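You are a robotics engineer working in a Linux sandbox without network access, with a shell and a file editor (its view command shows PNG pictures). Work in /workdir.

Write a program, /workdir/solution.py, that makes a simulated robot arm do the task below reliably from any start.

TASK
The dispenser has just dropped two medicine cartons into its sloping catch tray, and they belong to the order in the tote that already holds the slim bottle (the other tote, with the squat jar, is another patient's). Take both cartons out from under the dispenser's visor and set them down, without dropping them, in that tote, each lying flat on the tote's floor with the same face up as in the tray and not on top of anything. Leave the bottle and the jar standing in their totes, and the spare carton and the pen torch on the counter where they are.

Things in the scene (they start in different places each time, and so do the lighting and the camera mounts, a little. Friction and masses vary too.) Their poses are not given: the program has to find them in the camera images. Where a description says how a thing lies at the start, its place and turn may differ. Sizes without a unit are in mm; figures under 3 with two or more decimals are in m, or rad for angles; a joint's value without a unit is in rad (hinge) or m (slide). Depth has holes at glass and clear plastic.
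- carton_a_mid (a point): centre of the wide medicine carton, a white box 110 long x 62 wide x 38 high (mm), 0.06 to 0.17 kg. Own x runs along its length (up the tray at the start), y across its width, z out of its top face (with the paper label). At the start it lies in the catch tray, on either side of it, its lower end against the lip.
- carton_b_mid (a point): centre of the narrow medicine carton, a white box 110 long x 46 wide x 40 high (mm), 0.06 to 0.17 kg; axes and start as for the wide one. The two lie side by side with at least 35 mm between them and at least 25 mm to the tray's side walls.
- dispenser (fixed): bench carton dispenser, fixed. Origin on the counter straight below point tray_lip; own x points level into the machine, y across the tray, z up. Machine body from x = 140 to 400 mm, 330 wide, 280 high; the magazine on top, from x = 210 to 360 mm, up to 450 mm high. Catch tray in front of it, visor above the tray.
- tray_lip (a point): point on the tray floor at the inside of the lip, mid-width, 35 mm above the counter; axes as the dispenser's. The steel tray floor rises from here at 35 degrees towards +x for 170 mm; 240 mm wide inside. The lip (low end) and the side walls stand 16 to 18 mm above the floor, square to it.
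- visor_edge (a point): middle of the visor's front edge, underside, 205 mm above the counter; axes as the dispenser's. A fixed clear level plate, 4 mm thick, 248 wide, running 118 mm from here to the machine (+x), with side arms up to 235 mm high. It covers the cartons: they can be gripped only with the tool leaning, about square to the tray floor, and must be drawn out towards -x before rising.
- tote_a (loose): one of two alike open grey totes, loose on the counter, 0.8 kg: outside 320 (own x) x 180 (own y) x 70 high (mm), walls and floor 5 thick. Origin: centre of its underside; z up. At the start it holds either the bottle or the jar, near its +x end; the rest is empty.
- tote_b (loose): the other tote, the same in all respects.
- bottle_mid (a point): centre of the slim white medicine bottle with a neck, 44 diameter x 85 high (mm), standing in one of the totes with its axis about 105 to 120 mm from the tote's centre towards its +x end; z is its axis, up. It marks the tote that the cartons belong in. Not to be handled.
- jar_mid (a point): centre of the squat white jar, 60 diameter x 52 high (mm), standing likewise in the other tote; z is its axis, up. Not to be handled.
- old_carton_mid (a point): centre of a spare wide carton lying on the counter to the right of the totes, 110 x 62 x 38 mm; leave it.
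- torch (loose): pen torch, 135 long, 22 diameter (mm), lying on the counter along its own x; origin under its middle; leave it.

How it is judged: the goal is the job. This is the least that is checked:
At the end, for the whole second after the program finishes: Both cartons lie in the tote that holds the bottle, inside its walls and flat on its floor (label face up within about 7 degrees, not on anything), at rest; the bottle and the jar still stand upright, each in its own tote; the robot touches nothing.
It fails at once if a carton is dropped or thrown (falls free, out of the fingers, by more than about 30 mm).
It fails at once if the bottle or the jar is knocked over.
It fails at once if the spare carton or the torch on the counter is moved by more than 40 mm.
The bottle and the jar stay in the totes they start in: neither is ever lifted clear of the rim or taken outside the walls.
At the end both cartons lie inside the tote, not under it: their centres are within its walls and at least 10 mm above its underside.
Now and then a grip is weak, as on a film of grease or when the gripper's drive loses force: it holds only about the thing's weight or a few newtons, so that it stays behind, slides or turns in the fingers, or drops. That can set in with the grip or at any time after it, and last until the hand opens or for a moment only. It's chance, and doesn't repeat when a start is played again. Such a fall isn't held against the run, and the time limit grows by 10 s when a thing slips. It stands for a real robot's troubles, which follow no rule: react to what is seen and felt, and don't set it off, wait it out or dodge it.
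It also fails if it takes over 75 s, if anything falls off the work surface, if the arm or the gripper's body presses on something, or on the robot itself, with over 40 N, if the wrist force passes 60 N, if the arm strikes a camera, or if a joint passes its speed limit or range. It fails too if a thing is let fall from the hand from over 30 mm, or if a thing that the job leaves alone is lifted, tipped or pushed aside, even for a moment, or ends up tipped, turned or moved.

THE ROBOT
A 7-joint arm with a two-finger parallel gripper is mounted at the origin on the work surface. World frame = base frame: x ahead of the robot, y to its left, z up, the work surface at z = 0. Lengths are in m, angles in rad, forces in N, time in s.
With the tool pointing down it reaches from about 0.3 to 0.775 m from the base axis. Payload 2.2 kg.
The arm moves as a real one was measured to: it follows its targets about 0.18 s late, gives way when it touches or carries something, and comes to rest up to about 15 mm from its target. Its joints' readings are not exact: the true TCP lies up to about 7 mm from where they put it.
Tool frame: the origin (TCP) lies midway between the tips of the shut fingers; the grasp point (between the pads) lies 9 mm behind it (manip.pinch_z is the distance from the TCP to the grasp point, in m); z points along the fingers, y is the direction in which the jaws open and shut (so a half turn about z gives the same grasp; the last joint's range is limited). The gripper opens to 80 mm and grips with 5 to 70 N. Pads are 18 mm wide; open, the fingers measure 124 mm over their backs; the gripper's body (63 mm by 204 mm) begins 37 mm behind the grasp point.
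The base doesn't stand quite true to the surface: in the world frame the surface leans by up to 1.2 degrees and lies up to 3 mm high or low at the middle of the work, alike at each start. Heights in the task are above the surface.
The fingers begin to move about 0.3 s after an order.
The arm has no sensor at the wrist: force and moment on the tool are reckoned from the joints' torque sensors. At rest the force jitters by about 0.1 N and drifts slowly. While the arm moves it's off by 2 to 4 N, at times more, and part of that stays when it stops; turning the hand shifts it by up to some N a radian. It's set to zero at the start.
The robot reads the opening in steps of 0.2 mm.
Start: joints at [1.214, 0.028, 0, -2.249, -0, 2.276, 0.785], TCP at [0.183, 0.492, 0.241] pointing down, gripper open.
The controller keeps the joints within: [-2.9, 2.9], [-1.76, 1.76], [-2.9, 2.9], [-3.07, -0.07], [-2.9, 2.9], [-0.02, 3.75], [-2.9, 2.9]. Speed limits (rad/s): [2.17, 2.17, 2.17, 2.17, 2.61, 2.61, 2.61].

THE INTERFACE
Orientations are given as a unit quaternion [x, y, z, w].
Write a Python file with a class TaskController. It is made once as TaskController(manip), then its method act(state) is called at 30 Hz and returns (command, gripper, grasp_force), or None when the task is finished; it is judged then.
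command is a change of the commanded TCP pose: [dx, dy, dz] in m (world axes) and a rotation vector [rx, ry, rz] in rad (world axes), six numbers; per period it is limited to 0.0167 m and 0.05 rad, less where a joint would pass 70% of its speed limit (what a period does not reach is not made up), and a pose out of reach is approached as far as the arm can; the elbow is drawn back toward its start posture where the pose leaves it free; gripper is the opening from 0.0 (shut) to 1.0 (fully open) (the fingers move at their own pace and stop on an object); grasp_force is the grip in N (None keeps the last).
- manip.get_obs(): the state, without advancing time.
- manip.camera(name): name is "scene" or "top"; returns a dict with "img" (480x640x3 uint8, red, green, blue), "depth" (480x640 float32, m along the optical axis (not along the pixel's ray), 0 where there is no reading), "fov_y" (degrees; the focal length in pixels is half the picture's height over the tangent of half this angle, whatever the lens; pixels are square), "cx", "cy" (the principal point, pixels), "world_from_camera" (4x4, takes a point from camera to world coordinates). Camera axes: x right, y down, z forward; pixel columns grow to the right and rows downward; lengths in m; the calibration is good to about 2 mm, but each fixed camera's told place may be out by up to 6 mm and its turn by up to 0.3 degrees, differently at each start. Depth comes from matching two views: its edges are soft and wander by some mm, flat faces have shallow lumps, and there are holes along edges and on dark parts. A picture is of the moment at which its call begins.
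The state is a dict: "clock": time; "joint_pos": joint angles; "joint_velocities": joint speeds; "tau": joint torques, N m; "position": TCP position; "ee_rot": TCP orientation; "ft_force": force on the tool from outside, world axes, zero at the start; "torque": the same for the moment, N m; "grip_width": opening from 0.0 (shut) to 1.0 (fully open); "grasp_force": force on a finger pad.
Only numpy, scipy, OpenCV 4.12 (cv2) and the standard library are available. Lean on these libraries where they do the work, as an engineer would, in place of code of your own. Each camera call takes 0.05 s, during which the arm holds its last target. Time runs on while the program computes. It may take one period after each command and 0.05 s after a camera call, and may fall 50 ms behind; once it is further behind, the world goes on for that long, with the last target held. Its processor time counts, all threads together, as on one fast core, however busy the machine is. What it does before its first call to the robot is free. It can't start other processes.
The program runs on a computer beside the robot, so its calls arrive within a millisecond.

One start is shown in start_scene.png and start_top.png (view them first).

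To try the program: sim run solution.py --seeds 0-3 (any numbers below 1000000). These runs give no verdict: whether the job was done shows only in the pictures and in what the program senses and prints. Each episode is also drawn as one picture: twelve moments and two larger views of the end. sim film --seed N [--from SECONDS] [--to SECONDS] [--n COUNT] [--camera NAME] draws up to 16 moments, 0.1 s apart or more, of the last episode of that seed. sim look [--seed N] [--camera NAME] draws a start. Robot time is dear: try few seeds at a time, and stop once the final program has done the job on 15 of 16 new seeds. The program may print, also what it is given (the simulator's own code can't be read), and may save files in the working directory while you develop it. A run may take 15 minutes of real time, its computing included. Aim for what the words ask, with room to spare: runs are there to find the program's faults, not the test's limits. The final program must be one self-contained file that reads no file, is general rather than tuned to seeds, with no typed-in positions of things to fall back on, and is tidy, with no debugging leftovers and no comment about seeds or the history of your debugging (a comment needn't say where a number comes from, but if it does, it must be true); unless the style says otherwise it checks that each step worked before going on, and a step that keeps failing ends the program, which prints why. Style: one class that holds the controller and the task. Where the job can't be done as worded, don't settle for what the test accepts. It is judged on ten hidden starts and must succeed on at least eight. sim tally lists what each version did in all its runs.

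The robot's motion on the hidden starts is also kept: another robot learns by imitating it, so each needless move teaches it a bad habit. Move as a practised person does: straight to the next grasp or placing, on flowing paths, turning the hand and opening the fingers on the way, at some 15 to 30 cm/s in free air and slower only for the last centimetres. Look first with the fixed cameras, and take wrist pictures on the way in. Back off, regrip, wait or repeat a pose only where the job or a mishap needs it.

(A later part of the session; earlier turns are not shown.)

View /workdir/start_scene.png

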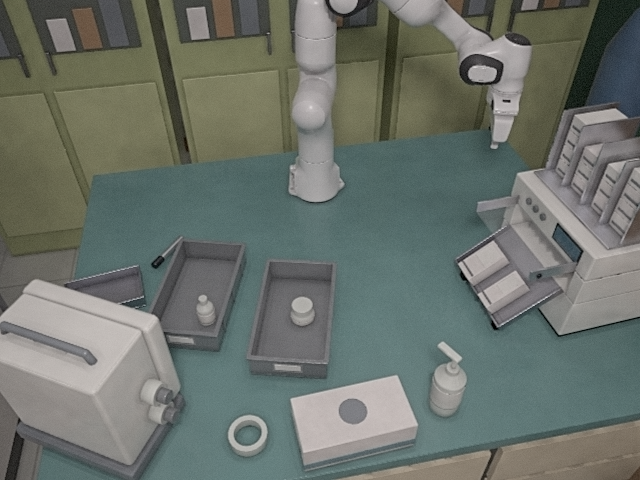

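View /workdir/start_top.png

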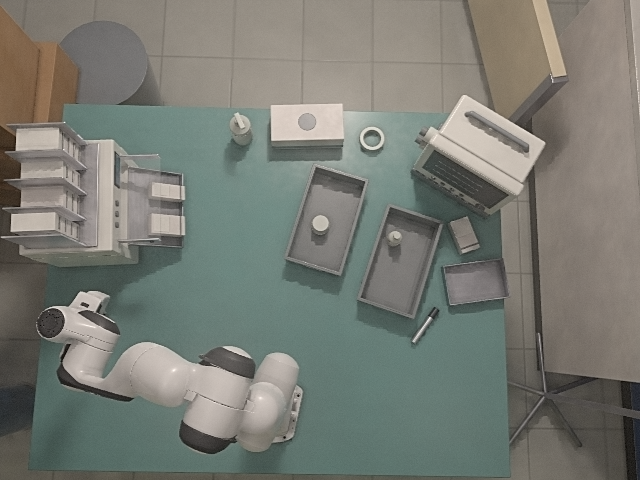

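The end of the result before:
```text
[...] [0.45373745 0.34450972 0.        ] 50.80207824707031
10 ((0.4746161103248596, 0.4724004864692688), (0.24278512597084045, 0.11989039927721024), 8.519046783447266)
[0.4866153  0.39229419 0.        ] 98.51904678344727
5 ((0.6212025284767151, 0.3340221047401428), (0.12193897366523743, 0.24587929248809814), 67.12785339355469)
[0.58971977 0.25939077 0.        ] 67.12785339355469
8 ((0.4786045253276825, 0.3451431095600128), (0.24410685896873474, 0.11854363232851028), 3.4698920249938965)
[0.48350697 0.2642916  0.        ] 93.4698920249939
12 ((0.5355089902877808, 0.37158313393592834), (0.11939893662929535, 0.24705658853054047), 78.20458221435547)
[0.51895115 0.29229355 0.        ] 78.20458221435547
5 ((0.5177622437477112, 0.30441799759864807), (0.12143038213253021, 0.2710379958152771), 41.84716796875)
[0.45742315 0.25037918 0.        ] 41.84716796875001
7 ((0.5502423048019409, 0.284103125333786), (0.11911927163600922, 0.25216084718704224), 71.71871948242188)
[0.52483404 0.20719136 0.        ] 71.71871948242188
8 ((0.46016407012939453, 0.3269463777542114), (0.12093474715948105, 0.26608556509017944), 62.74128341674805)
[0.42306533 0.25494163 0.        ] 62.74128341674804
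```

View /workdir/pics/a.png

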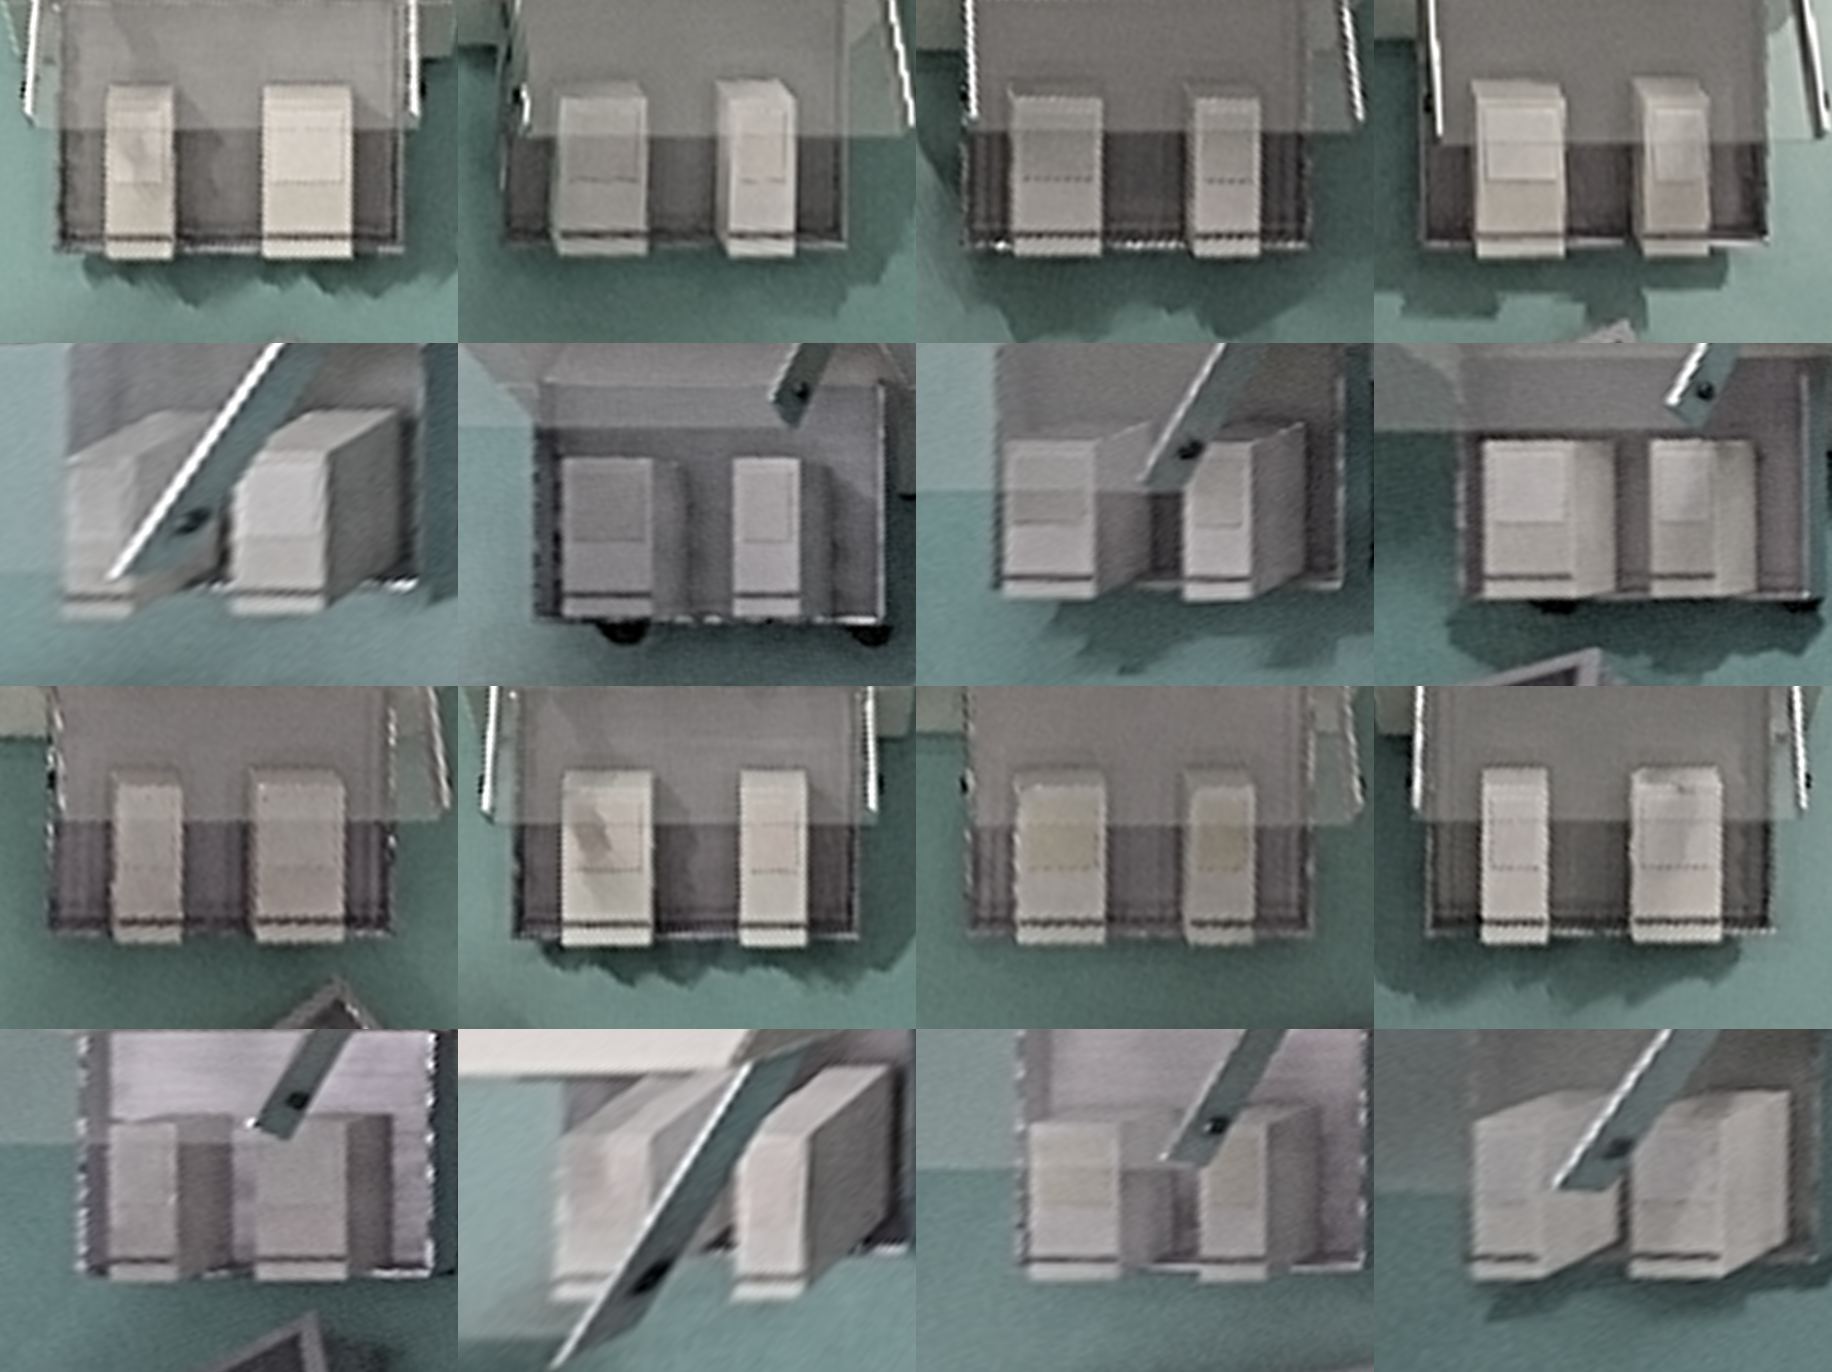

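```bash
cd /workdir; cat > exp1.py <<'E'
import numpy as np, pickle, cv2
from scipy.spatial.transform import Rotation as R
def back(c,uv,z):
    f=240/np.tan(np.radians(c['fov_y'])/2);T=c['world_from_camera']
    r=np.c_[(uv-[c['cx'],c['cy']])/f,np.ones(len(uv))]@T[:3,:3].T
    return T[:3,3]+r*((z-T[2,3])/r[:,2])[:,None]
def disp(c):
    h=cv2.morphologyEx((c['depth']==0).astype(np.uint8),cv2.MORPH_OPEN,np.ones((9,9)))
    n,l,st,_=cv2.connectedComponentsWithStats(h); out=[]
    for k in range(1,n):
        v,u=np.nonzero(l==k); P=back(c,np.c_[u,v],.209); r=cv2.minAreaRect(P[:,:2].astype(np.float32)); out.append((abs(max(r[1])-.248)+abs(min(r[1])-.118),r))
    e,r=min(out)
    a=np.radians(r[2])+(0 if r[1][0]<r[1][1] else np.pi/2)
    if np.sin(a)<0:a+=np.pi
    x=np.array([np.cos(a),np.sin(a),0]); o=np.r_[r[0],0]-x*.081
    return o,x
def down(yaw): return R.from_euler('z',yaw)*R.from_euler('x',np.pi)
class TaskController:
    def __init__(s,m):
        s.m=m; s.g=s.run(); s.log=[]; s.shots=[]; s.grip=1.
    def act(s,st):
        s.st=st
        r=next(s.g,None)
        if r is None:
            pickle.dump(dict(log=s.log,shots=s.shots),open('data/e1_%.4f.pkl'%s.shots[0]['top']['world_from_camera'][0,3],'wb')); return None
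        s.log.append((st,s.p.copy(),s.r.as_quat()))
        return r,s.grip,30
    def shot(s):
        s.shots.append(dict(st=s.m.get_obs(),top=s.m.camera('top'),scene=s.m.camera('scene')))
    def move(s,p,r,v=.2,wait=20,shot=True):
        p0,r0=s.p.copy(),s.r; w=(r*r0.inv()).as_rotvec(); T=max(np.linalg.norm(p-p0)/v,np.linalg.norm(w)/.7,.3)*1.3; N=int(T*30)
        for i in range(1,N+1):
            t=i/N; k=t*t*(3-2*t); pn=p0+(p-p0)*k; rn=R.from_rotvec(w*k)*r0
            c=np.r_[pn-s.p,(rn*s.r.inv()).as_rotvec()]; s.p,s.r=pn,rn; yield c
        for i in range(wait): yield np.zeros(6)
        print(round(s.st['clock'],2),((s.st['position']-s.p)*1e3).round(1),np.degrees((R.from_quat(s.st['ee_rot'])*s.r.inv()).as_rotvec()).round(2),s.st['ft_force'].round(1),s.st['joint_pos'].round(2))
        if shot: s.shot()
    def run(s):
        s.p=s.st['position'].copy(); s.r=R.from_quat(s.st['ee_rot']); s.shot()
        o,x=disp(s.shots[0]['top']); z=np.array([0,0,1.]);y=np.cross(z,x); sn,cc=np.sin(np.radians(35)),np.cos(np.radians(35)); u=x*cc+z*sn;n=z*cc-x*sn
        G=R.from_matrix(np.c_[u,-y,-n]); yaw=np.arctan2(x[1],x[0])
        yield from s.move(o-x*.12+y*.26+z*.22,down(yaw))
        yield from s.move(o-x*.10+z*.17,G)
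        for k in(.06,-.06):
            yield from s.move(o+z*.035+u*.05+n*.075+y*k,G)
        yield from s.move(o-x*.10+z*.19,G)
        for p,a in (((.45,.0,.17),0),((.45,.0,.17),.8),((.45,-.2,.17),1.57),((.55,-.1,.17),-.8)):
            yield from s.move(np.array(p),down(a))
E
sim run exp1.py --seeds 0-3
```

```text
seed 0: ran (22.23 s)
  peaks (forces smoothed over 0.04 s; joint_speed as a share of its limit): {'wrist_N': 1.27, 'joint_speed': 0.7}
  printed:
    1.37 [ 2.9  5.3 -1.4] [-0.94  0.52  0.71] [ 3.1  0.  -0.6] [ 1.18 -0.11 -0.02 -2.48 -0.    2.35  1.06]
    3.83 [-24.8  21.    5.3] [-4.58  3.52 -1.13] [-0.3 -0.8  3.2] [ 1.85 -0.14 -1.17 -2.81  0.26  3.26  0.31]
    5.4 [-41.6 -46.8  34.7] [-4.03  3.47 -0.52] [ 0.3 -1.1  3.1] [ 2.88 -0.14 -2.07 -2.71  0.43  3.31  0.24]
    6.93 [-42.7 -46.   36.2] [-4.42  2.9  -1.09] [0.1 0.6 3.3] [ 2.58 -0.25 -2.06 -2.61  0.31  3.22  0.06]
    8.53 [  9.9 -24.9   9. ] [-3.46  2.79  0.44] [ 1.4 -0.7  4.4] [ 1.53 -0.25 -1.01 -2.8   0.28  3.16  0.1 ]
    11.27 [  1.8 -23.2   8.5] [1.64 3.61 0.2 ] [ 4.  -5.7 -2. ] [ 0.36 -0.03 -0.42 -2.49  0.02  2.4   0.71]
    13.5 [  2.1 -22.    9.4] [-2.2   3.62 -2.06] [ 1.9 -1.9 -0.7] [ 0.16 -0.03 -0.2  -2.49 -0.07  2.4   0.03]
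    15.67 [ -0.2 -20.7  10.8] [-4.55  0.99 -1.68] [-3.9 -0.8 -2.2] [-0.21  0.07 -0.23 -2.39 -0.1   2.47 -1.11]
    20.83 [ -1.1 -26.1  10.2] [2.71 2.37 0.77] [  5.5 -13.   -1.3] [-0.16  0.25 -0.08 -2.11  0.08  2.31  1.29]
seed 1: ran (24.7 s)
  peaks (forces smoothed over 0.04 s; joint_speed as a share of its limit): {'wrist_N': 1.31, 'joint_speed': 0.58}
  printed:
    2.47 [ 3.7  5.  -0.5] [-1.    0.72 -1.56] [ 1.6  4.5 -1. ] [ 0.97 -0.47 -0.22 -2.81 -0.14  2.33 -0.04]
    4.93 [-4.  -1.8 -0.6] [-0.84  0.82 -0.86] [ 2.   0.4 -1.6] [ 0.68  0.28 -0.28 -2.17  0.99  2.33 -1.25]
    6.5 [3.4 1.6 1.3] [-0.45  0.46  0.1 ] [ 0.9  1.7 -3. ] [ 0.63  0.34  0.03 -2.22  1.12  2.56 -1.25]
    8.03 [-4.7 -3.4  1.1] [-0.14 -0.55  0.42] [ 4.2 -0.2 -1.2] [ 0.47  0.56  0.08 -1.87  0.9   2.47 -1.12]
    9.63 [ 7.3  5.1 -1.1] [ 0.12  0.62 -1.37] [ 3.2  1.4 -2. ] [ 0.28  0.26  0.13 -2.14  0.87  2.38 -1.16]
    13.73 [ 6.3  1.8 -5.4] [ 0.65 -0.05  0.41] [-5.   2.5  0.4] [ 0.07 -0.01 -0.07 -2.54  0.02  2.53  0.76]
    15.97 [ 6.4  3.  -5. ] [ 0.2  -0.08 -1.71] [-2.7 -0.3 -1.3] [ 0.06 -0.01 -0.05 -2.54  0.01  2.53  0.02]
    18.13 [-2.5  3.5  0.8] [-0.7  -0.55 -1.31] [0.8 3.8 0.3] [-0.25  0.05 -0.17 -2.44  0.    2.5  -1.17]
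    23.3 [-5.1 -2.1  1.1] [-0.77 -0.34  1.04] [-7.5  5.3  1.6] [-0.11  0.22 -0.07 -2.2   0.01  2.43  1.38]
seed 2: ran (23.8 s)
  peaks (forces smoothed over 0.04 s; joint_speed as a share of its limit): {'wrist_N': 1.23, 'joint_speed': 0.68}
  printed:
    2.5 [ 4.8  4.9 -1.4] [-1.04  0.62 -1.5 ] [-0.4 -0.5 -0.8] [ 0.88 -0.28 -0.19 -2.66 -0.08  2.35  0.4 ]
    4.97 [-5.7 -0.6 -0.5] [-0.63  1.2  -0.64] [ 1.6 -2.1  0.2] [ 0.5   0.22 -0.27 -2.28  1.15  2.56 -1.1 ]
    6.53 [-6.  -2.6  0.8] [-0.55  0.91  0.18] [ 0.  -2.7 -1.2] [ 0.46  0.36  0.02 -2.2   1.3   2.76 -1.1 ]
    8.07 [-7.  -1.2  1.2] [-0.31 -0.09  0.67] [ 0.3 -1.8  0. ] [ 0.26  0.54  0.06 -1.91  1.04  2.64 -0.98]
    9.67 [ 7.1  2.3 -2.1] [-0.38  0.64 -1.02] [-0.8 -2.6  1. ] [ 0.11  0.2   0.13 -2.26  1.02  2.61 -1.  ]
    12.83 [ 7.9  2.9 -4.6] [0.68 0.06 0.46] [-1.6 -2.7  0.5] [ 0.04 -0.01 -0.04 -2.53  0.02  2.52  0.76]
    15.07 [ 8.   2.3 -4.3] [ 0.16  0.03 -1.76] [-0.   0.5 -0.6] [ 0.04 -0.01 -0.04 -2.53  0.    2.52  0.02]
    17.23 [-3.   3.8  0.9] [-0.75 -0.56 -1.32] [-0.5 -1.  -1.7] [-0.25  0.05 -0.16 -2.44  0.    2.5  -1.17]
    22.4 [-5.6 -2.   1.2] [-0.72 -0.29  1.04] [-2.4 -3.6 -0.1] [-0.11  0.22 -0.07 -2.2   0.01  2.43  1.38]
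seed 3: ran (25.2 s)
  peaks (forces smoothed over 0.04 s; joint_speed as a share of its limit): {'wrist_N': 1.4, 'joint_speed': 0.68}
  printed:
    3.13 [4.9 5.8 0.5] [-0.68  0.41 -1.59] [-0.9 -1.1 -2.2] [ 0.81 -0.82 -0.36 -3.02 -0.33  2.19 -0.06]
    5.6 [-20.9  -6.1   1.3] [-4.53 -0.66  0.53] [ 0.8 -1.  -1.5] [ 1.97 -0.37 -1.78 -2.46  0.33  2.58 -0.97]
    7.17 [-14.6  -6.6   6.4] [-3.89 -0.63  0.69] [-2.2 -1.6 -0.7] [ 2.24 -0.46 -1.84 -2.59  0.29  2.87 -0.8 ]
    8.7 [-21.6  -7.    5.8] [-3.74 -1.21  0.36] [-1.1 -0.3 -1.9] [ 2.5  -0.63 -2.14 -2.23  0.02  2.72 -0.65]
    10.3 [-10.9  -1.2   4.3] [-2.91  0.11 -0.71] [-0.4 -1.2 -1.1] [ 1.86 -0.54 -1.68 -2.44  0.03  2.56 -0.71]
    14.23 [-19.1  -0.4   2.7] [0.76 1.51 0.6 ] [ 0.1 -0.6 -2. ] [ 0.48 -0.1  -0.49 -2.59 -0.05  2.48  0.81]
    16.47 [-18.4   1.3   4.6] [-1.19  1.25 -1.64] [-0.6 -2.9 -1.3] [ 0.25 -0.09 -0.25 -2.59 -0.07  2.48  0.08]
    18.63 [-21.3   1.5   4.8] [-2.89  0.49 -1.03] [ 1.7 -3.1 -2.4] [-0.14  0.   -0.28 -2.49 -0.08  2.5  -1.12]
    23.8 [-21.3  -3.6   3.9] [0.66 1.09 1.08] [-0.8 -3.4 -2.5] [-0.13  0.19 -0.07 -2.23  0.03  2.4   1.35]
seed 0 drawn, picture: /workdir/pics/film_12_0.png
seed 1 drawn, picture: /workdir/pics/film_12_1.png
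seed 2 drawn, picture: /workdir/pics/film_12_2.png
seed 3 drawn, picture: /workdir/pics/film_12_3.png
4 run
```

View /workdir/pics/film_12_0.png

```bash
cd /workdir; ls data; cat > kin.py <<'E'
import numpy as np
from scipy.spatial.transform import Rotation as R
DH=[(0,.333,0),(0,0,-np.pi/2),(0,.316,np.pi/2),(.0825,0,np.pi/2),(-.0825,.384,-np.pi/2),(0,0,np.pi/2),(.088,0,np.pi/2)]
def fk(q):
    T=np.eye(4);F=[]
    for (a,d,al),t in zip(DH,q):
        ca,sa,c,s=np.cos(al),np.sin(al),np.cos(t),np.sin(t)
        T=T@np.array([[c,-s,0,a],[s*ca,c*ca,-sa,-d*sa],[s*sa,c*sa,ca,d*ca],[0,0,0,1]]);F.append(T)
    c=np.sqrt(.5)
    T=T@np.array([[c,c,0,0],[-c,c,0,0],[0,0,1,.107+.1122],[0,0,0,1]])
    F=np.array(F); J=np.r_[np.cross(F[:,:3,2],T[:3,3]-F[:,:3,3]).T,F[:,:3,2].T]
    return T,J,F
E
cat > a1.py <<'E'
from kin import *
import pickle
np.set_printoptions(precision=3,suppress=True,linewidth=160)
for n in ('0.1921',):
    d=pickle.load(open(f'data/e1_{n}.pkl','rb'))
    for st,p,r in d['log'][:270:6]:
        T,J,F=fk(st['joint_pos']); nv=np.linalg.svd(J)[2][-1]; nv*=np.sign(nv[0])
        print('%.2f'%st['clock'],st['joint_pos'],(np.linalg.norm(T[:3,3]-st['position'])*1e3).round(2),((st['position']-p)*1e3).round(0),nv.round(2),(nv@st['joint_velocities']).round(2),np.linalg.svd(J)[1][-1].round(3))
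E
python3 a1.py
```

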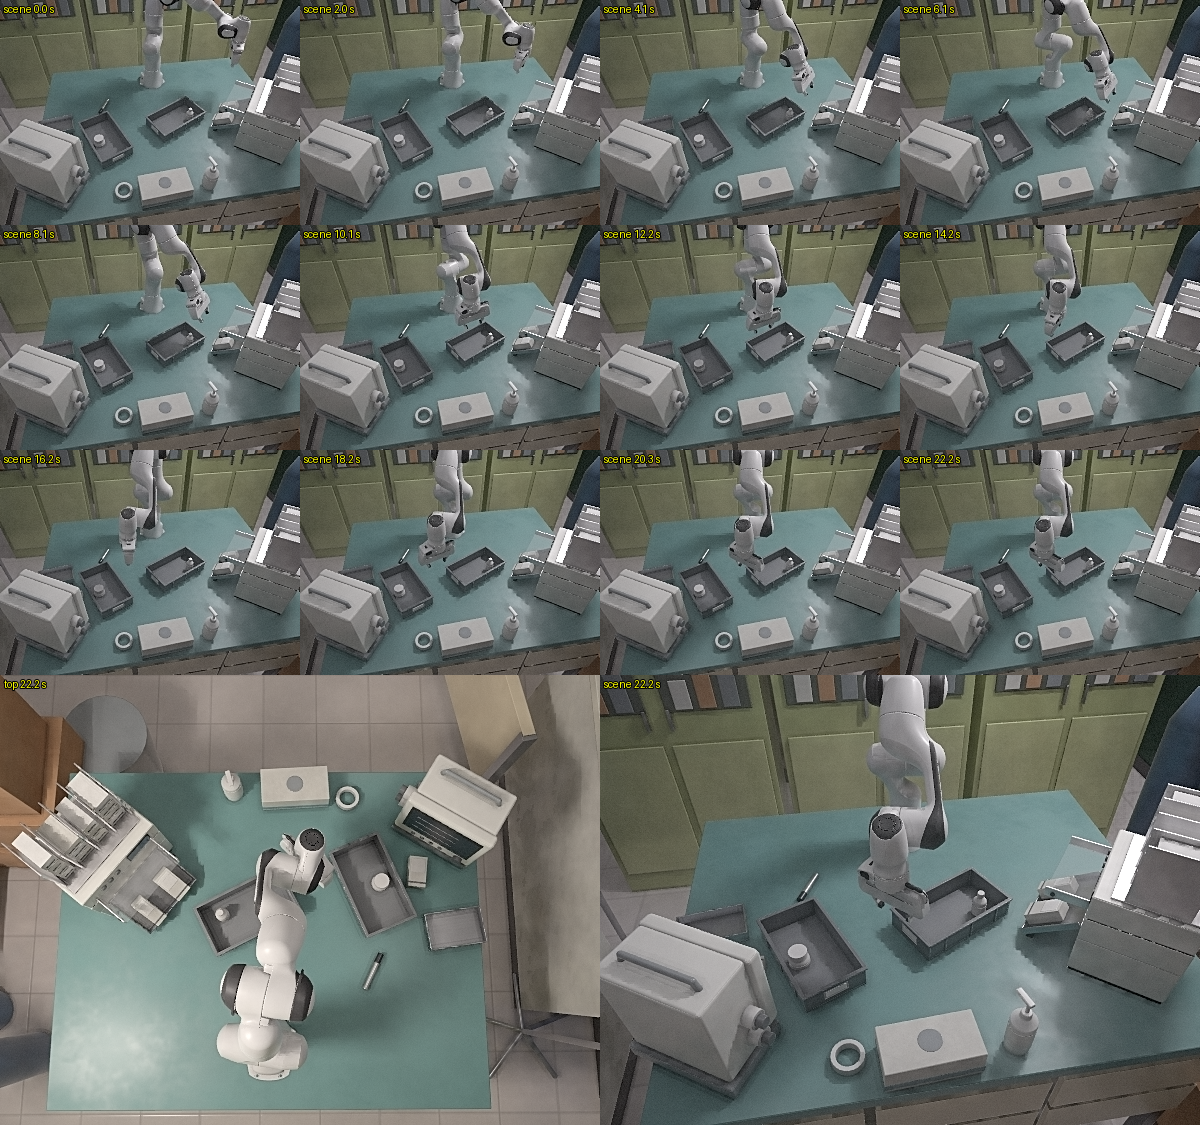

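```text
0.pkl
1.pkl
2.pkl
3.pkl
4.pkl
5.pkl
6.pkl
7.pkl
e1_0.1749.pkl
e1_0.1864.pkl
e1_0.1921.pkl
e1_0.1994.pkl
0.00 [ 1.214  0.027  0.    -2.248 -0.     2.276  0.785] 0.0 [0. 1. 0.] [ 0.71 -0.   -0.71 -0.    0.02  0.   -0.02] -0.0 0.212
0.30 [ 1.214  0.027 -0.001 -2.248 -0.     2.276  0.79 ] 0.0 [ 2. 25.  7.] [ 0.71  0.   -0.71 -0.    0.02  0.   -0.02] 0.01 0.213
0.50 [ 1.208  0.012 -0.008 -2.289  0.     2.284  0.869] 0.0 [ 7. 46.  8.] [ 0.71  0.   -0.71  0.    0.01 -0.   -0.01] -0.02 0.215
0.70 [ 1.192 -0.044 -0.015 -2.391 -0.     2.32   0.983] 0.0 [ 8. 29.  1.] [ 0.71 -0.   -0.71  0.   -0.04 -0.    0.03] -0.03 0.222
0.90 [ 1.183 -0.095 -0.017 -2.461  0.     2.342  1.04 ] 0.0 [ 4.  9. -2.] [ 0.7  -0.   -0.7  -0.   -0.09  0.    0.07] 0.01 0.225
1.10 [ 1.183 -0.11  -0.017 -2.476  0.     2.347  1.054] 0.0 [ 3.  5. -1.] [ 0.7  -0.   -0.7  -0.   -0.11  0.    0.08] 0.0 0.225
1.30 [ 1.183 -0.11  -0.017 -2.477 -0.     2.348  1.057] 0.0 [ 3.  5. -1.] [ 0.7  -0.   -0.7   0.   -0.11 -0.    0.08] 0.0 0.225
1.60 [ 1.183 -0.11  -0.017 -2.477  0.     2.349  1.057] 0.0 [-3.  9. -0.] [ 0.7  -0.   -0.7  -0.   -0.11  0.    0.08] -0.0 0.225
1.80 [ 1.175 -0.113 -0.019 -2.491 -0.001  2.377  1.057] 0.0 [-18.  22.   3.] [ 0.7  -0.   -0.7   0.   -0.11 -0.    0.08] -0.02 0.226
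2.00 [ 1.148 -0.127 -0.039 -2.538 -0.027  2.461  1.054] 0.0 [-28.  32.   4.] [ 0.69 -0.   -0.7   0.   -0.14 -0.    0.1 ] -0.01 0.226
2.20 [ 1.102 -0.148 -0.077 -2.613 -0.063  2.598  1.012] 0.0 [-31.  37.   5.] [ 0.68 -0.01 -0.7   0.   -0.19 -0.01  0.14] -0.04 0.219
2.40 [ 1.047 -0.156 -0.133 -2.694 -0.083  2.775  0.927] 0.0 [-31.  37.   6.] [ 0.65 -0.01 -0.69  0.   -0.27 -0.01  0.19] -0.04 0.189
2.60 [ 1.031 -0.155 -0.234 -2.768 -0.058  2.965  0.782] 0.0 [-30.  31.   9.] [ 0.57 -0.02 -0.65  0.   -0.4  -0.01  0.29] 0.06 0.115
2.80 [ 1.192 -0.143 -0.461 -2.807  0.124  3.107  0.537] 0.0 [-30.  25.  12.] [ 0.4  -0.03 -0.54 -0.01 -0.6   0.01  0.44] 0.22 0.048
3.00 [ 1.462 -0.141 -0.746 -2.812  0.242  3.179  0.386] 0.0 [-35.  29.  13.] [ 0.17 -0.04 -0.34 -0.03 -0.74  0.02  0.56] 0.26 0.028
3.20 [ 1.719 -0.141 -1.03  -2.812  0.257  3.24   0.325] 0.0 [-28.  24.  10.] [ 0.06  0.01  0.13  0.04  0.78 -0.01 -0.61] 0.02 0.024
3.40 [ 1.827 -0.141 -1.148 -2.812  0.257  3.26   0.31 ] 0.0 [-24.  20.   6.] [ 0.11 -0.    0.08  0.04  0.78 -0.01 -0.61] 0.01 0.023
3.60 [ 1.849 -0.141 -1.168 -2.812  0.257  3.263  0.31 ] 0.0 [-25.  21.   5.] [ 0.11 -0.01  0.07  0.04  0.78 -0.01 -0.61] 0.0 0.023
3.80 [ 1.852 -0.141 -1.171 -2.812  0.257  3.263  0.31 ] 0.0 [-25.  21.   5.] [ 0.11 -0.01  0.07  0.04  0.78 -0.01 -0.61] 0.0 0.023
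4.10 [ 1.868 -0.141 -1.188 -2.812  0.257  3.265  0.31 ] 0.0 [-27.   3.  12.] [ 0.12 -0.01  0.07  0.04  0.78 -0.01 -0.61] 0.02 0.023
4.30 [ 2.062 -0.141 -1.37  -2.806  0.257  3.287  0.31 ] 0.0 [-35. -30.  22.] [ 0.12 -0.02  0.06  0.04  0.77 -0.   -0.62] 0.1 0.023
4.50 [ 2.346 -0.141 -1.631 -2.781  0.257  3.301  0.31 ] 0.0 [-41. -56.  32.] [ 0.07 -0.03  0.11  0.04  0.77 -0.   -0.62] -0.04 0.024
4.70 [ 2.644 -0.141 -1.902 -2.748  0.273  3.31   0.311] 0.0 [-41. -61.  35.] [ 0.    0.04 -0.17 -0.04 -0.76  0.    0.62] 0.02 0.027
4.90 [ 2.836 -0.141 -2.036 -2.717  0.401  3.312  0.26 ] 0.0 [-43. -47.  35.] [ 0.01 -0.04  0.16  0.06  0.76 -0.   -0.63] 0.41 0.031
5.10 [ 2.873 -0.141 -2.062 -2.711  0.43   3.312  0.243] 0.0 [-43. -45.  35.] [ 0.01 -0.04  0.15  0.07  0.76 -0.   -0.63] 0.03 0.031
5.30 [ 2.875 -0.141 -2.068 -2.711  0.433  3.312  0.237] 0.0 [-42. -47.  35.] [ 0.01 -0.04  0.15  0.07  0.76 -0.   -0.63] 0.02 0.032
5.60 [ 2.876 -0.141 -2.069 -2.711  0.437  3.312  0.233] 0.0 [-49. -41.  35.] [ 0.01 -0.04  0.15  0.07  0.76 -0.   -0.63] 0.01 0.032
5.80 [ 2.859 -0.141 -2.067 -2.709  0.437  3.312  0.219] 0.0 [-73. -21.  35.] [ 0.01 -0.04  0.15  0.07  0.76 -0.   -0.63] 0.12 0.032
6.00 [ 2.759 -0.153 -2.053 -2.693  0.418  3.292  0.163] 0.0 [-81. -18.  37.] [ 0.06 -0.02  0.1   0.07  0.76 -0.01 -0.63] -0.0 0.034
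6.20 [ 2.647 -0.193 -2.054 -2.653  0.366  3.25   0.1  ] 0.0 [-66. -31.  37.] [ 0.11  0.01  0.04  0.06  0.77 -0.02 -0.63] -0.05 0.043
6.40 [ 2.59  -0.232 -2.064 -2.619  0.33   3.224  0.061] 0.0 [-45. -47.  37.] [ 0.13  0.03  0.02  0.05  0.77 -0.02 -0.62] -0.04 0.053
6.60 [ 2.582 -0.246 -2.065 -2.612  0.317  3.222  0.058] 0.0 [-42. -47.  36.] [ 0.12  0.03  0.03  0.05  0.77 -0.02 -0.62] -0.03 0.056
6.80 [ 2.582 -0.246 -2.065 -2.612  0.311  3.221  0.058] 0.0 [-43. -46.  36.] [ 0.12  0.03  0.03  0.05  0.77 -0.02 -0.62] -0.02 0.056
7.10 [ 2.582 -0.246 -2.065 -2.612  0.304  3.221  0.058] 0.0 [-38. -44.  34.] [ 0.12  0.03  0.03  0.05  0.77 -0.02 -0.62] -0.01 0.056
7.30 [ 2.533 -0.246 -2.014 -2.615  0.303  3.215  0.058] 0.0 [-12. -33.  21.] [ 0.12  0.03  0.03  0.05  0.77 -0.02 -0.62] -0.08 0.055
7.50 [ 2.303 -0.246 -1.779 -2.655  0.303  3.205  0.058] 0.0 [ 13. -19.   9.] [ 0.09  0.04  0.06  0.05  0.77 -0.02 -0.62] -0.05 0.048
7.70 [ 2.013 -0.246 -1.487 -2.709  0.303  3.193  0.058] 0.0 [ 28. -13.   2.] [ 0.04  0.05  0.13  0.05  0.78 -0.02 -0.61] 0.11 0.043
7.90 [ 1.717 -0.246 -1.19  -2.763  0.291  3.173  0.083] 0.0 [ 19. -17.   7.] [ 0.04 -0.06 -0.2  -0.04 -0.77  0.03  0.6 ] -0.07 0.042
8.10 [ 1.569 -0.246 -1.045 -2.793  0.277  3.166  0.101] 0.0 [ 11. -24.   8.] [ 0.07 -0.05 -0.24 -0.04 -0.77  0.03  0.59] -0.08 0.042
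8.30 [ 1.54  -0.246 -1.017 -2.798  0.277  3.165  0.102] 0.0 [ 10. -25.   9.] [ 0.08 -0.05 -0.25 -0.04 -0.77  0.03  0.58] -0.02 0.042
8.50 [ 1.535 -0.246 -1.011 -2.799  0.277  3.165  0.102] 0.0 [ 10. -25.   9.] [ 0.08 -0.05 -0.25 -0.04 -0.77  0.03  0.58] -0.01 0.042
8.80 [ 1.529 -0.246 -1.005 -2.799  0.277  3.163  0.102] 0.0 [  8. -17.  10.] [ 0.08 -0.05 -0.25 -0.04 -0.76  0.03  0.58] -0.03 0.042
9.00 [ 1.468 -0.246 -0.959 -2.8    0.277  3.138  0.116] 0.0 [ 4. -3. 11.] [ 0.13 -0.07 -0.29 -0.04 -0.75  0.03  0.57] -0.11 0.044
9.20 [ 1.315 -0.245 -0.853 -2.8    0.269  3.076  0.162] 0.0 [ 1.  8. 13.] [ 0.24 -0.08 -0.4  -0.04 -0.71  0.03  0.52] -0.16 0.049
9.40 [ 1.119 -0.244 -0.737 -2.8    0.207  2.99   0.257] 0.0 [-3. 14. 12.] [ 0.37 -0.09 -0.51 -0.02 -0.62  0.03  0.45] -0.15 0.061
```

```bash
cd /workdir; cat > a2.py <<'E'
from kin import *
import pickle
from scipy.optimize import least_squares
np.set_printoptions(precision=3,suppress=True,linewidth=160)
Q0=np.array([1.214,0.028,0,-2.249,0,2.276,0.785]); VM=np.array([2.17]*4+[2.61]*3)*.7/30
L={n:pickle.load(open(f'data/e1_{n}.pkl','rb'))['log'] for n in('0.1921','0.1749','0.1864','0.1994')}
def sim(log,k,lam,it,N=300):
    q=log[0][0]['joint_pos'].copy(); out=[]; pp=log[0][0]['position']; rp=R.from_quat(log[0][0]['ee_rot'])
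    for st,p,r in log[:N]:
        r=R.from_quat(r); T=fk(q)[0]; pt=T[:3,3]+p-pp; Rt=(r*rp.inv()).as_matrix()@T[:3,:3]; moving=np.linalg.norm(p-pp)>0; pp,rp=p,r
        qn=q.copy()
        for i in range(it):
            T,J,_=fk(qn); e=np.r_[pt-T[:3,3],R.from_matrix(Rt@T[:3,:3].T).as_rotvec()]
            Jp=J.T@np.linalg.inv(J@J.T+lam**2*np.eye(6))
            nv=np.linalg.svd(J)[2][-1]
            qn+=Jp@e+(k*nv*(nv@(Q0-qn)) if i==0 else 0)
        d=qn-q; q=q+d/max(1,np.max(abs(d)/VM)); out.append(q)
    return np.array(out)
for k in(0,.005,.02,.1):
  for lam,it in((.01,3),(.05,1),(.05,6)):
    s=''
    for n,log in L.items():
        o=sim(log,k,lam,it); m=np.array([l[0]['joint_pos'] for l in log[5:305]]); s+=' %.3f'%np.sqrt(((o-m)**2).mean())
    print(k,lam,it,s)
for n in('0.1749',):
    o=sim(L[n],0,.01,3,700)
    for i in range(0,690,15):
        q=L[n][i+5][0]['joint_pos'];nv=np.linalg.svd(fk(q)[1])[2][-1]; nv*=np.sign(nv[0]); print(i,q,o[i],(nv@(Q0-q)).round(2))
E
python3 a2.py
```

```text
0 0.01 3  0.079 0.301 0.285 0.086
0 0.05 1  0.356 0.325 0.335 0.116
0 0.05 6  0.089 0.299 0.283 0.083
0.005 0.01 3  0.093 0.190 0.204 0.100
0.005 0.05 1  0.387 0.227 0.254 0.099
0.005 0.05 6  0.100 0.189 0.202 0.102
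0.02 0.01 3  0.104 0.087 0.122 0.223
0.02 0.05 1  0.449 0.134 0.176 0.184
0.02 0.05 6  0.110 0.086 0.122 0.224
0.1 0.01 3  0.111 0.087 0.105 0.293
0.1 0.05 1  0.624 0.108 0.150 0.256
0.1 0.05 6  0.118 0.087 0.105 0.294
0 [ 1.214  0.027  0.    -2.248  0.     2.276  0.785] [ 1.214  0.026 -0.    -2.249  0.     2.276  0.784] 0.0
15 [ 1.187 -0.034 -0.032 -2.341 -0.     2.284  0.656] [ 1.18  -0.104 -0.04  -2.42  -0.005  2.318  0.598] -0.0
30 [ 1.107 -0.254 -0.131 -2.602 -0.051  2.318  0.317] [ 1.112 -0.336 -0.157 -2.684 -0.072  2.351  0.253] 0.05
45 [ 1.    -0.436 -0.22  -2.781 -0.134  2.322  0.025] [ 1.028 -0.5   -0.273 -2.832 -0.181  2.339 -0.007] 0.13
60 [ 0.975 -0.47  -0.226 -2.811 -0.142  2.324 -0.032] [ 1.018 -0.514 -0.284 -2.843 -0.193  2.337 -0.031] 0.16
75 [ 0.956 -0.47  -0.216 -2.812 -0.142  2.341 -0.05 ] [ 1.021 -0.496 -0.304 -2.834 -0.184  2.359 -0.053] 0.19
90 [ 0.967 -0.334 -0.369 -2.751  0.09   2.53  -0.366] [ 1.144 -0.272 -0.563 -2.697  0.08   2.554 -0.407] 0.23
105 [ 0.99   0.028 -0.497 -2.448  0.756  2.497 -1.011] [ 1.246  0.141 -0.774 -2.362  0.882  2.42  -1.143] -0.25
120 [ 0.792  0.27  -0.395 -2.193  0.992  2.333 -1.247] [ 1.081  0.364 -0.716 -2.146  1.143  2.211 -1.345] -0.4
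135 [ 0.688  0.284 -0.29  -2.169  0.993  2.33  -1.252] [ 1.08   0.365 -0.716 -2.145  1.144  2.21  -1.346] -0.26
150 [ 0.628  0.289 -0.174 -2.174  1.004  2.376 -1.252] [ 1.126  0.363 -0.679 -2.182  1.197  2.275 -1.346] -0.14
165 [ 0.655  0.335 -0.005 -2.217  1.123  2.546 -1.252] [ 1.213  0.392 -0.587 -2.219  1.338  2.396 -1.352] -0.06
180 [ 0.628  0.336  0.023 -2.218  1.125  2.56  -1.252] [ 1.213  0.392 -0.587 -2.219  1.338  2.396 -1.352] -0.03
195 [ 0.58   0.369  0.042 -2.157  1.079  2.555 -1.24 ] [ 1.148  0.501 -0.594 -2.066  1.308  2.312 -1.315] -0.05
210 [ 0.503  0.545  0.041 -1.885  0.933  2.466 -1.144] [ 1.04   0.669 -0.593 -1.811  1.275  2.194 -1.248] -0.25
225 [ 0.456  0.559  0.094 -1.868  0.893  2.466 -1.119] [ 1.04   0.669 -0.593 -1.811  1.275  2.194 -1.248] -0.2
240 [ 0.385  0.496  0.12  -1.928  0.88   2.453 -1.119] [ 1.07   0.51  -0.656 -1.982  1.212  2.194 -1.29 ] -0.07
255 [ 0.287  0.272  0.121 -2.128  0.87   2.377 -1.156] [ 1.102  0.322 -0.741 -2.147  1.096  2.203 -1.302] 0.32
270 [ 0.282  0.265  0.13  -2.143  0.868  2.377 -1.156] [ 1.102  0.322 -0.741 -2.147  1.096  2.203 -1.302] 0.34
285 [ 0.269  0.258  0.131 -2.161  0.868  2.387 -1.148] [ 1.118  0.297 -0.76  -2.181  1.082  2.239 -1.243] 0.36
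300 [ 0.257  0.195  0.111 -2.256  0.849  2.466 -0.966] [ 1.171  0.216 -0.827 -2.29   1.011  2.364 -1.017] 0.45
315 [ 0.253  0.111  0.056 -2.379  0.739  2.561 -0.617] [ 1.238  0.103 -0.934 -2.422  0.82   2.525 -0.614] 0.55
330 [ 0.224  0.039 -0.005 -2.481  0.504  2.611 -0.14 ] [ 1.242 -0.018 -1.031 -2.532  0.432  2.632 -0.033] 0.65
345 [ 0.16   0.001 -0.045 -2.532  0.239  2.608  0.33 ] [ 1.107 -0.079 -1.016 -2.571  0.073  2.604  0.495] 0.71
360 [ 0.097 -0.009 -0.064 -2.537  0.07   2.553  0.648] [ 1.016 -0.082 -1.003 -2.562 -0.077  2.534  0.785] 0.75
375 [ 0.069 -0.01  -0.065 -2.537  0.019  2.528  0.761] [ 0.993 -0.077 -1.004 -2.555 -0.109  2.508  0.864] 0.76
390 [ 0.066 -0.01  -0.065 -2.537  0.018  2.528  0.765] [ 0.993 -0.077 -1.004 -2.555 -0.109  2.508  0.864] 0.76
405 [ 0.065 -0.01  -0.059 -2.537  0.006  2.528  0.693] [ 1.005 -0.078 -1.016 -2.555 -0.112  2.508  0.72 ] 0.77
420 [ 0.065 -0.011 -0.058 -2.537  0.005  2.528  0.331] [ 1.038 -0.083 -1.05  -2.555 -0.123  2.507  0.341] 0.77
435 [ 0.064 -0.011 -0.058 -2.537  0.005  2.528  0.047] [ 1.062 -0.086 -1.075 -2.555 -0.132  2.507  0.086] 0.78
450 [ 0.057 -0.011 -0.051 -2.537  0.005  2.528  0.017] [ 1.063 -0.086 -1.075 -2.555 -0.132  2.507  0.081] 0.79
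465 [ 0.03  -0.011 -0.05  -2.537  0.005  2.528 -0.068] [ 1.052 -0.09  -1.107 -2.554 -0.139  2.507 -0.029] 0.81
480 [-0.084 -0.011 -0.139 -2.528  0.002  2.527 -0.598] [ 1.045 -0.019 -1.297 -2.511 -0.036  2.505 -0.677] 0.83
495 [-0.208  0.036 -0.187 -2.456  0.002  2.509 -1.103] [ 0.799  0.171 -1.195 -2.42   0.251  2.468 -1.351] 0.81
510 [-0.236  0.054 -0.175 -2.437  0.002  2.504 -1.174] [ 0.777  0.18  -1.183 -2.412  0.262  2.465 -1.388] 0.81
525 [-0.263  0.054 -0.149 -2.436  0.002  2.504 -1.175] [ 0.78   0.182 -1.184 -2.411  0.266  2.464 -1.375] 0.85
540 [-0.274  0.059 -0.127 -2.428  0.002  2.501 -1.064] [ 0.805  0.209 -1.192 -2.398  0.304  2.454 -1.239] 0.87
555 [-0.274  0.073 -0.101 -2.408  0.002  2.495 -0.78 ] [ 0.848  0.265 -1.207 -2.371  0.38   2.43  -0.99 ] 0.88
570 [-0.26   0.095 -0.082 -2.378  0.002  2.487 -0.399] [ 0.898  0.346 -1.225 -2.331  0.483  2.391 -0.668] 0.89
585 [-0.223  0.121 -0.077 -2.341  0.002  2.476  0.034] [ 0.944  0.442 -1.243 -2.283  0.594  2.337 -0.304] 0.88
600 [-0.183  0.15  -0.077 -2.301  0.002  2.462  0.471] [ 0.98   0.539 -1.26  -2.231  0.696  2.276  0.069] 0.88
615 [-0.148  0.179 -0.077 -2.26   0.003  2.449  0.865] [ 1.004  0.623 -1.274 -2.182  0.777  2.218  0.412] 0.89
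630 [-0.122  0.202 -0.077 -2.227  0.006  2.438  1.172] [ 1.019  0.686 -1.285 -2.144  0.832  2.174  0.679] 0.91
645 [-0.109  0.217 -0.077 -2.206  0.006  2.431  1.348] [ 1.025  0.718 -1.29  -2.123  0.859  2.15   0.826] 0.93
660 [-0.109  0.22  -0.076 -2.202  0.006  2.429  1.379] [ 1.026  0.721 -1.291 -2.121  0.862  2.148  0.84 ] 0.93
Traceback (most recent call last):
  File "/workdir/a2.py", line 28, in <module>
    q=L[n][i+5][0]['joint_pos'];nv=np.linalg.svd(fk(q)[1])[2][-1]; nv*=np.sign(nv[0]); print(i,q,o[i],(nv@(Q0-q)).round(2))
      ~~~~^^^^^
IndexError: list index out of range
```

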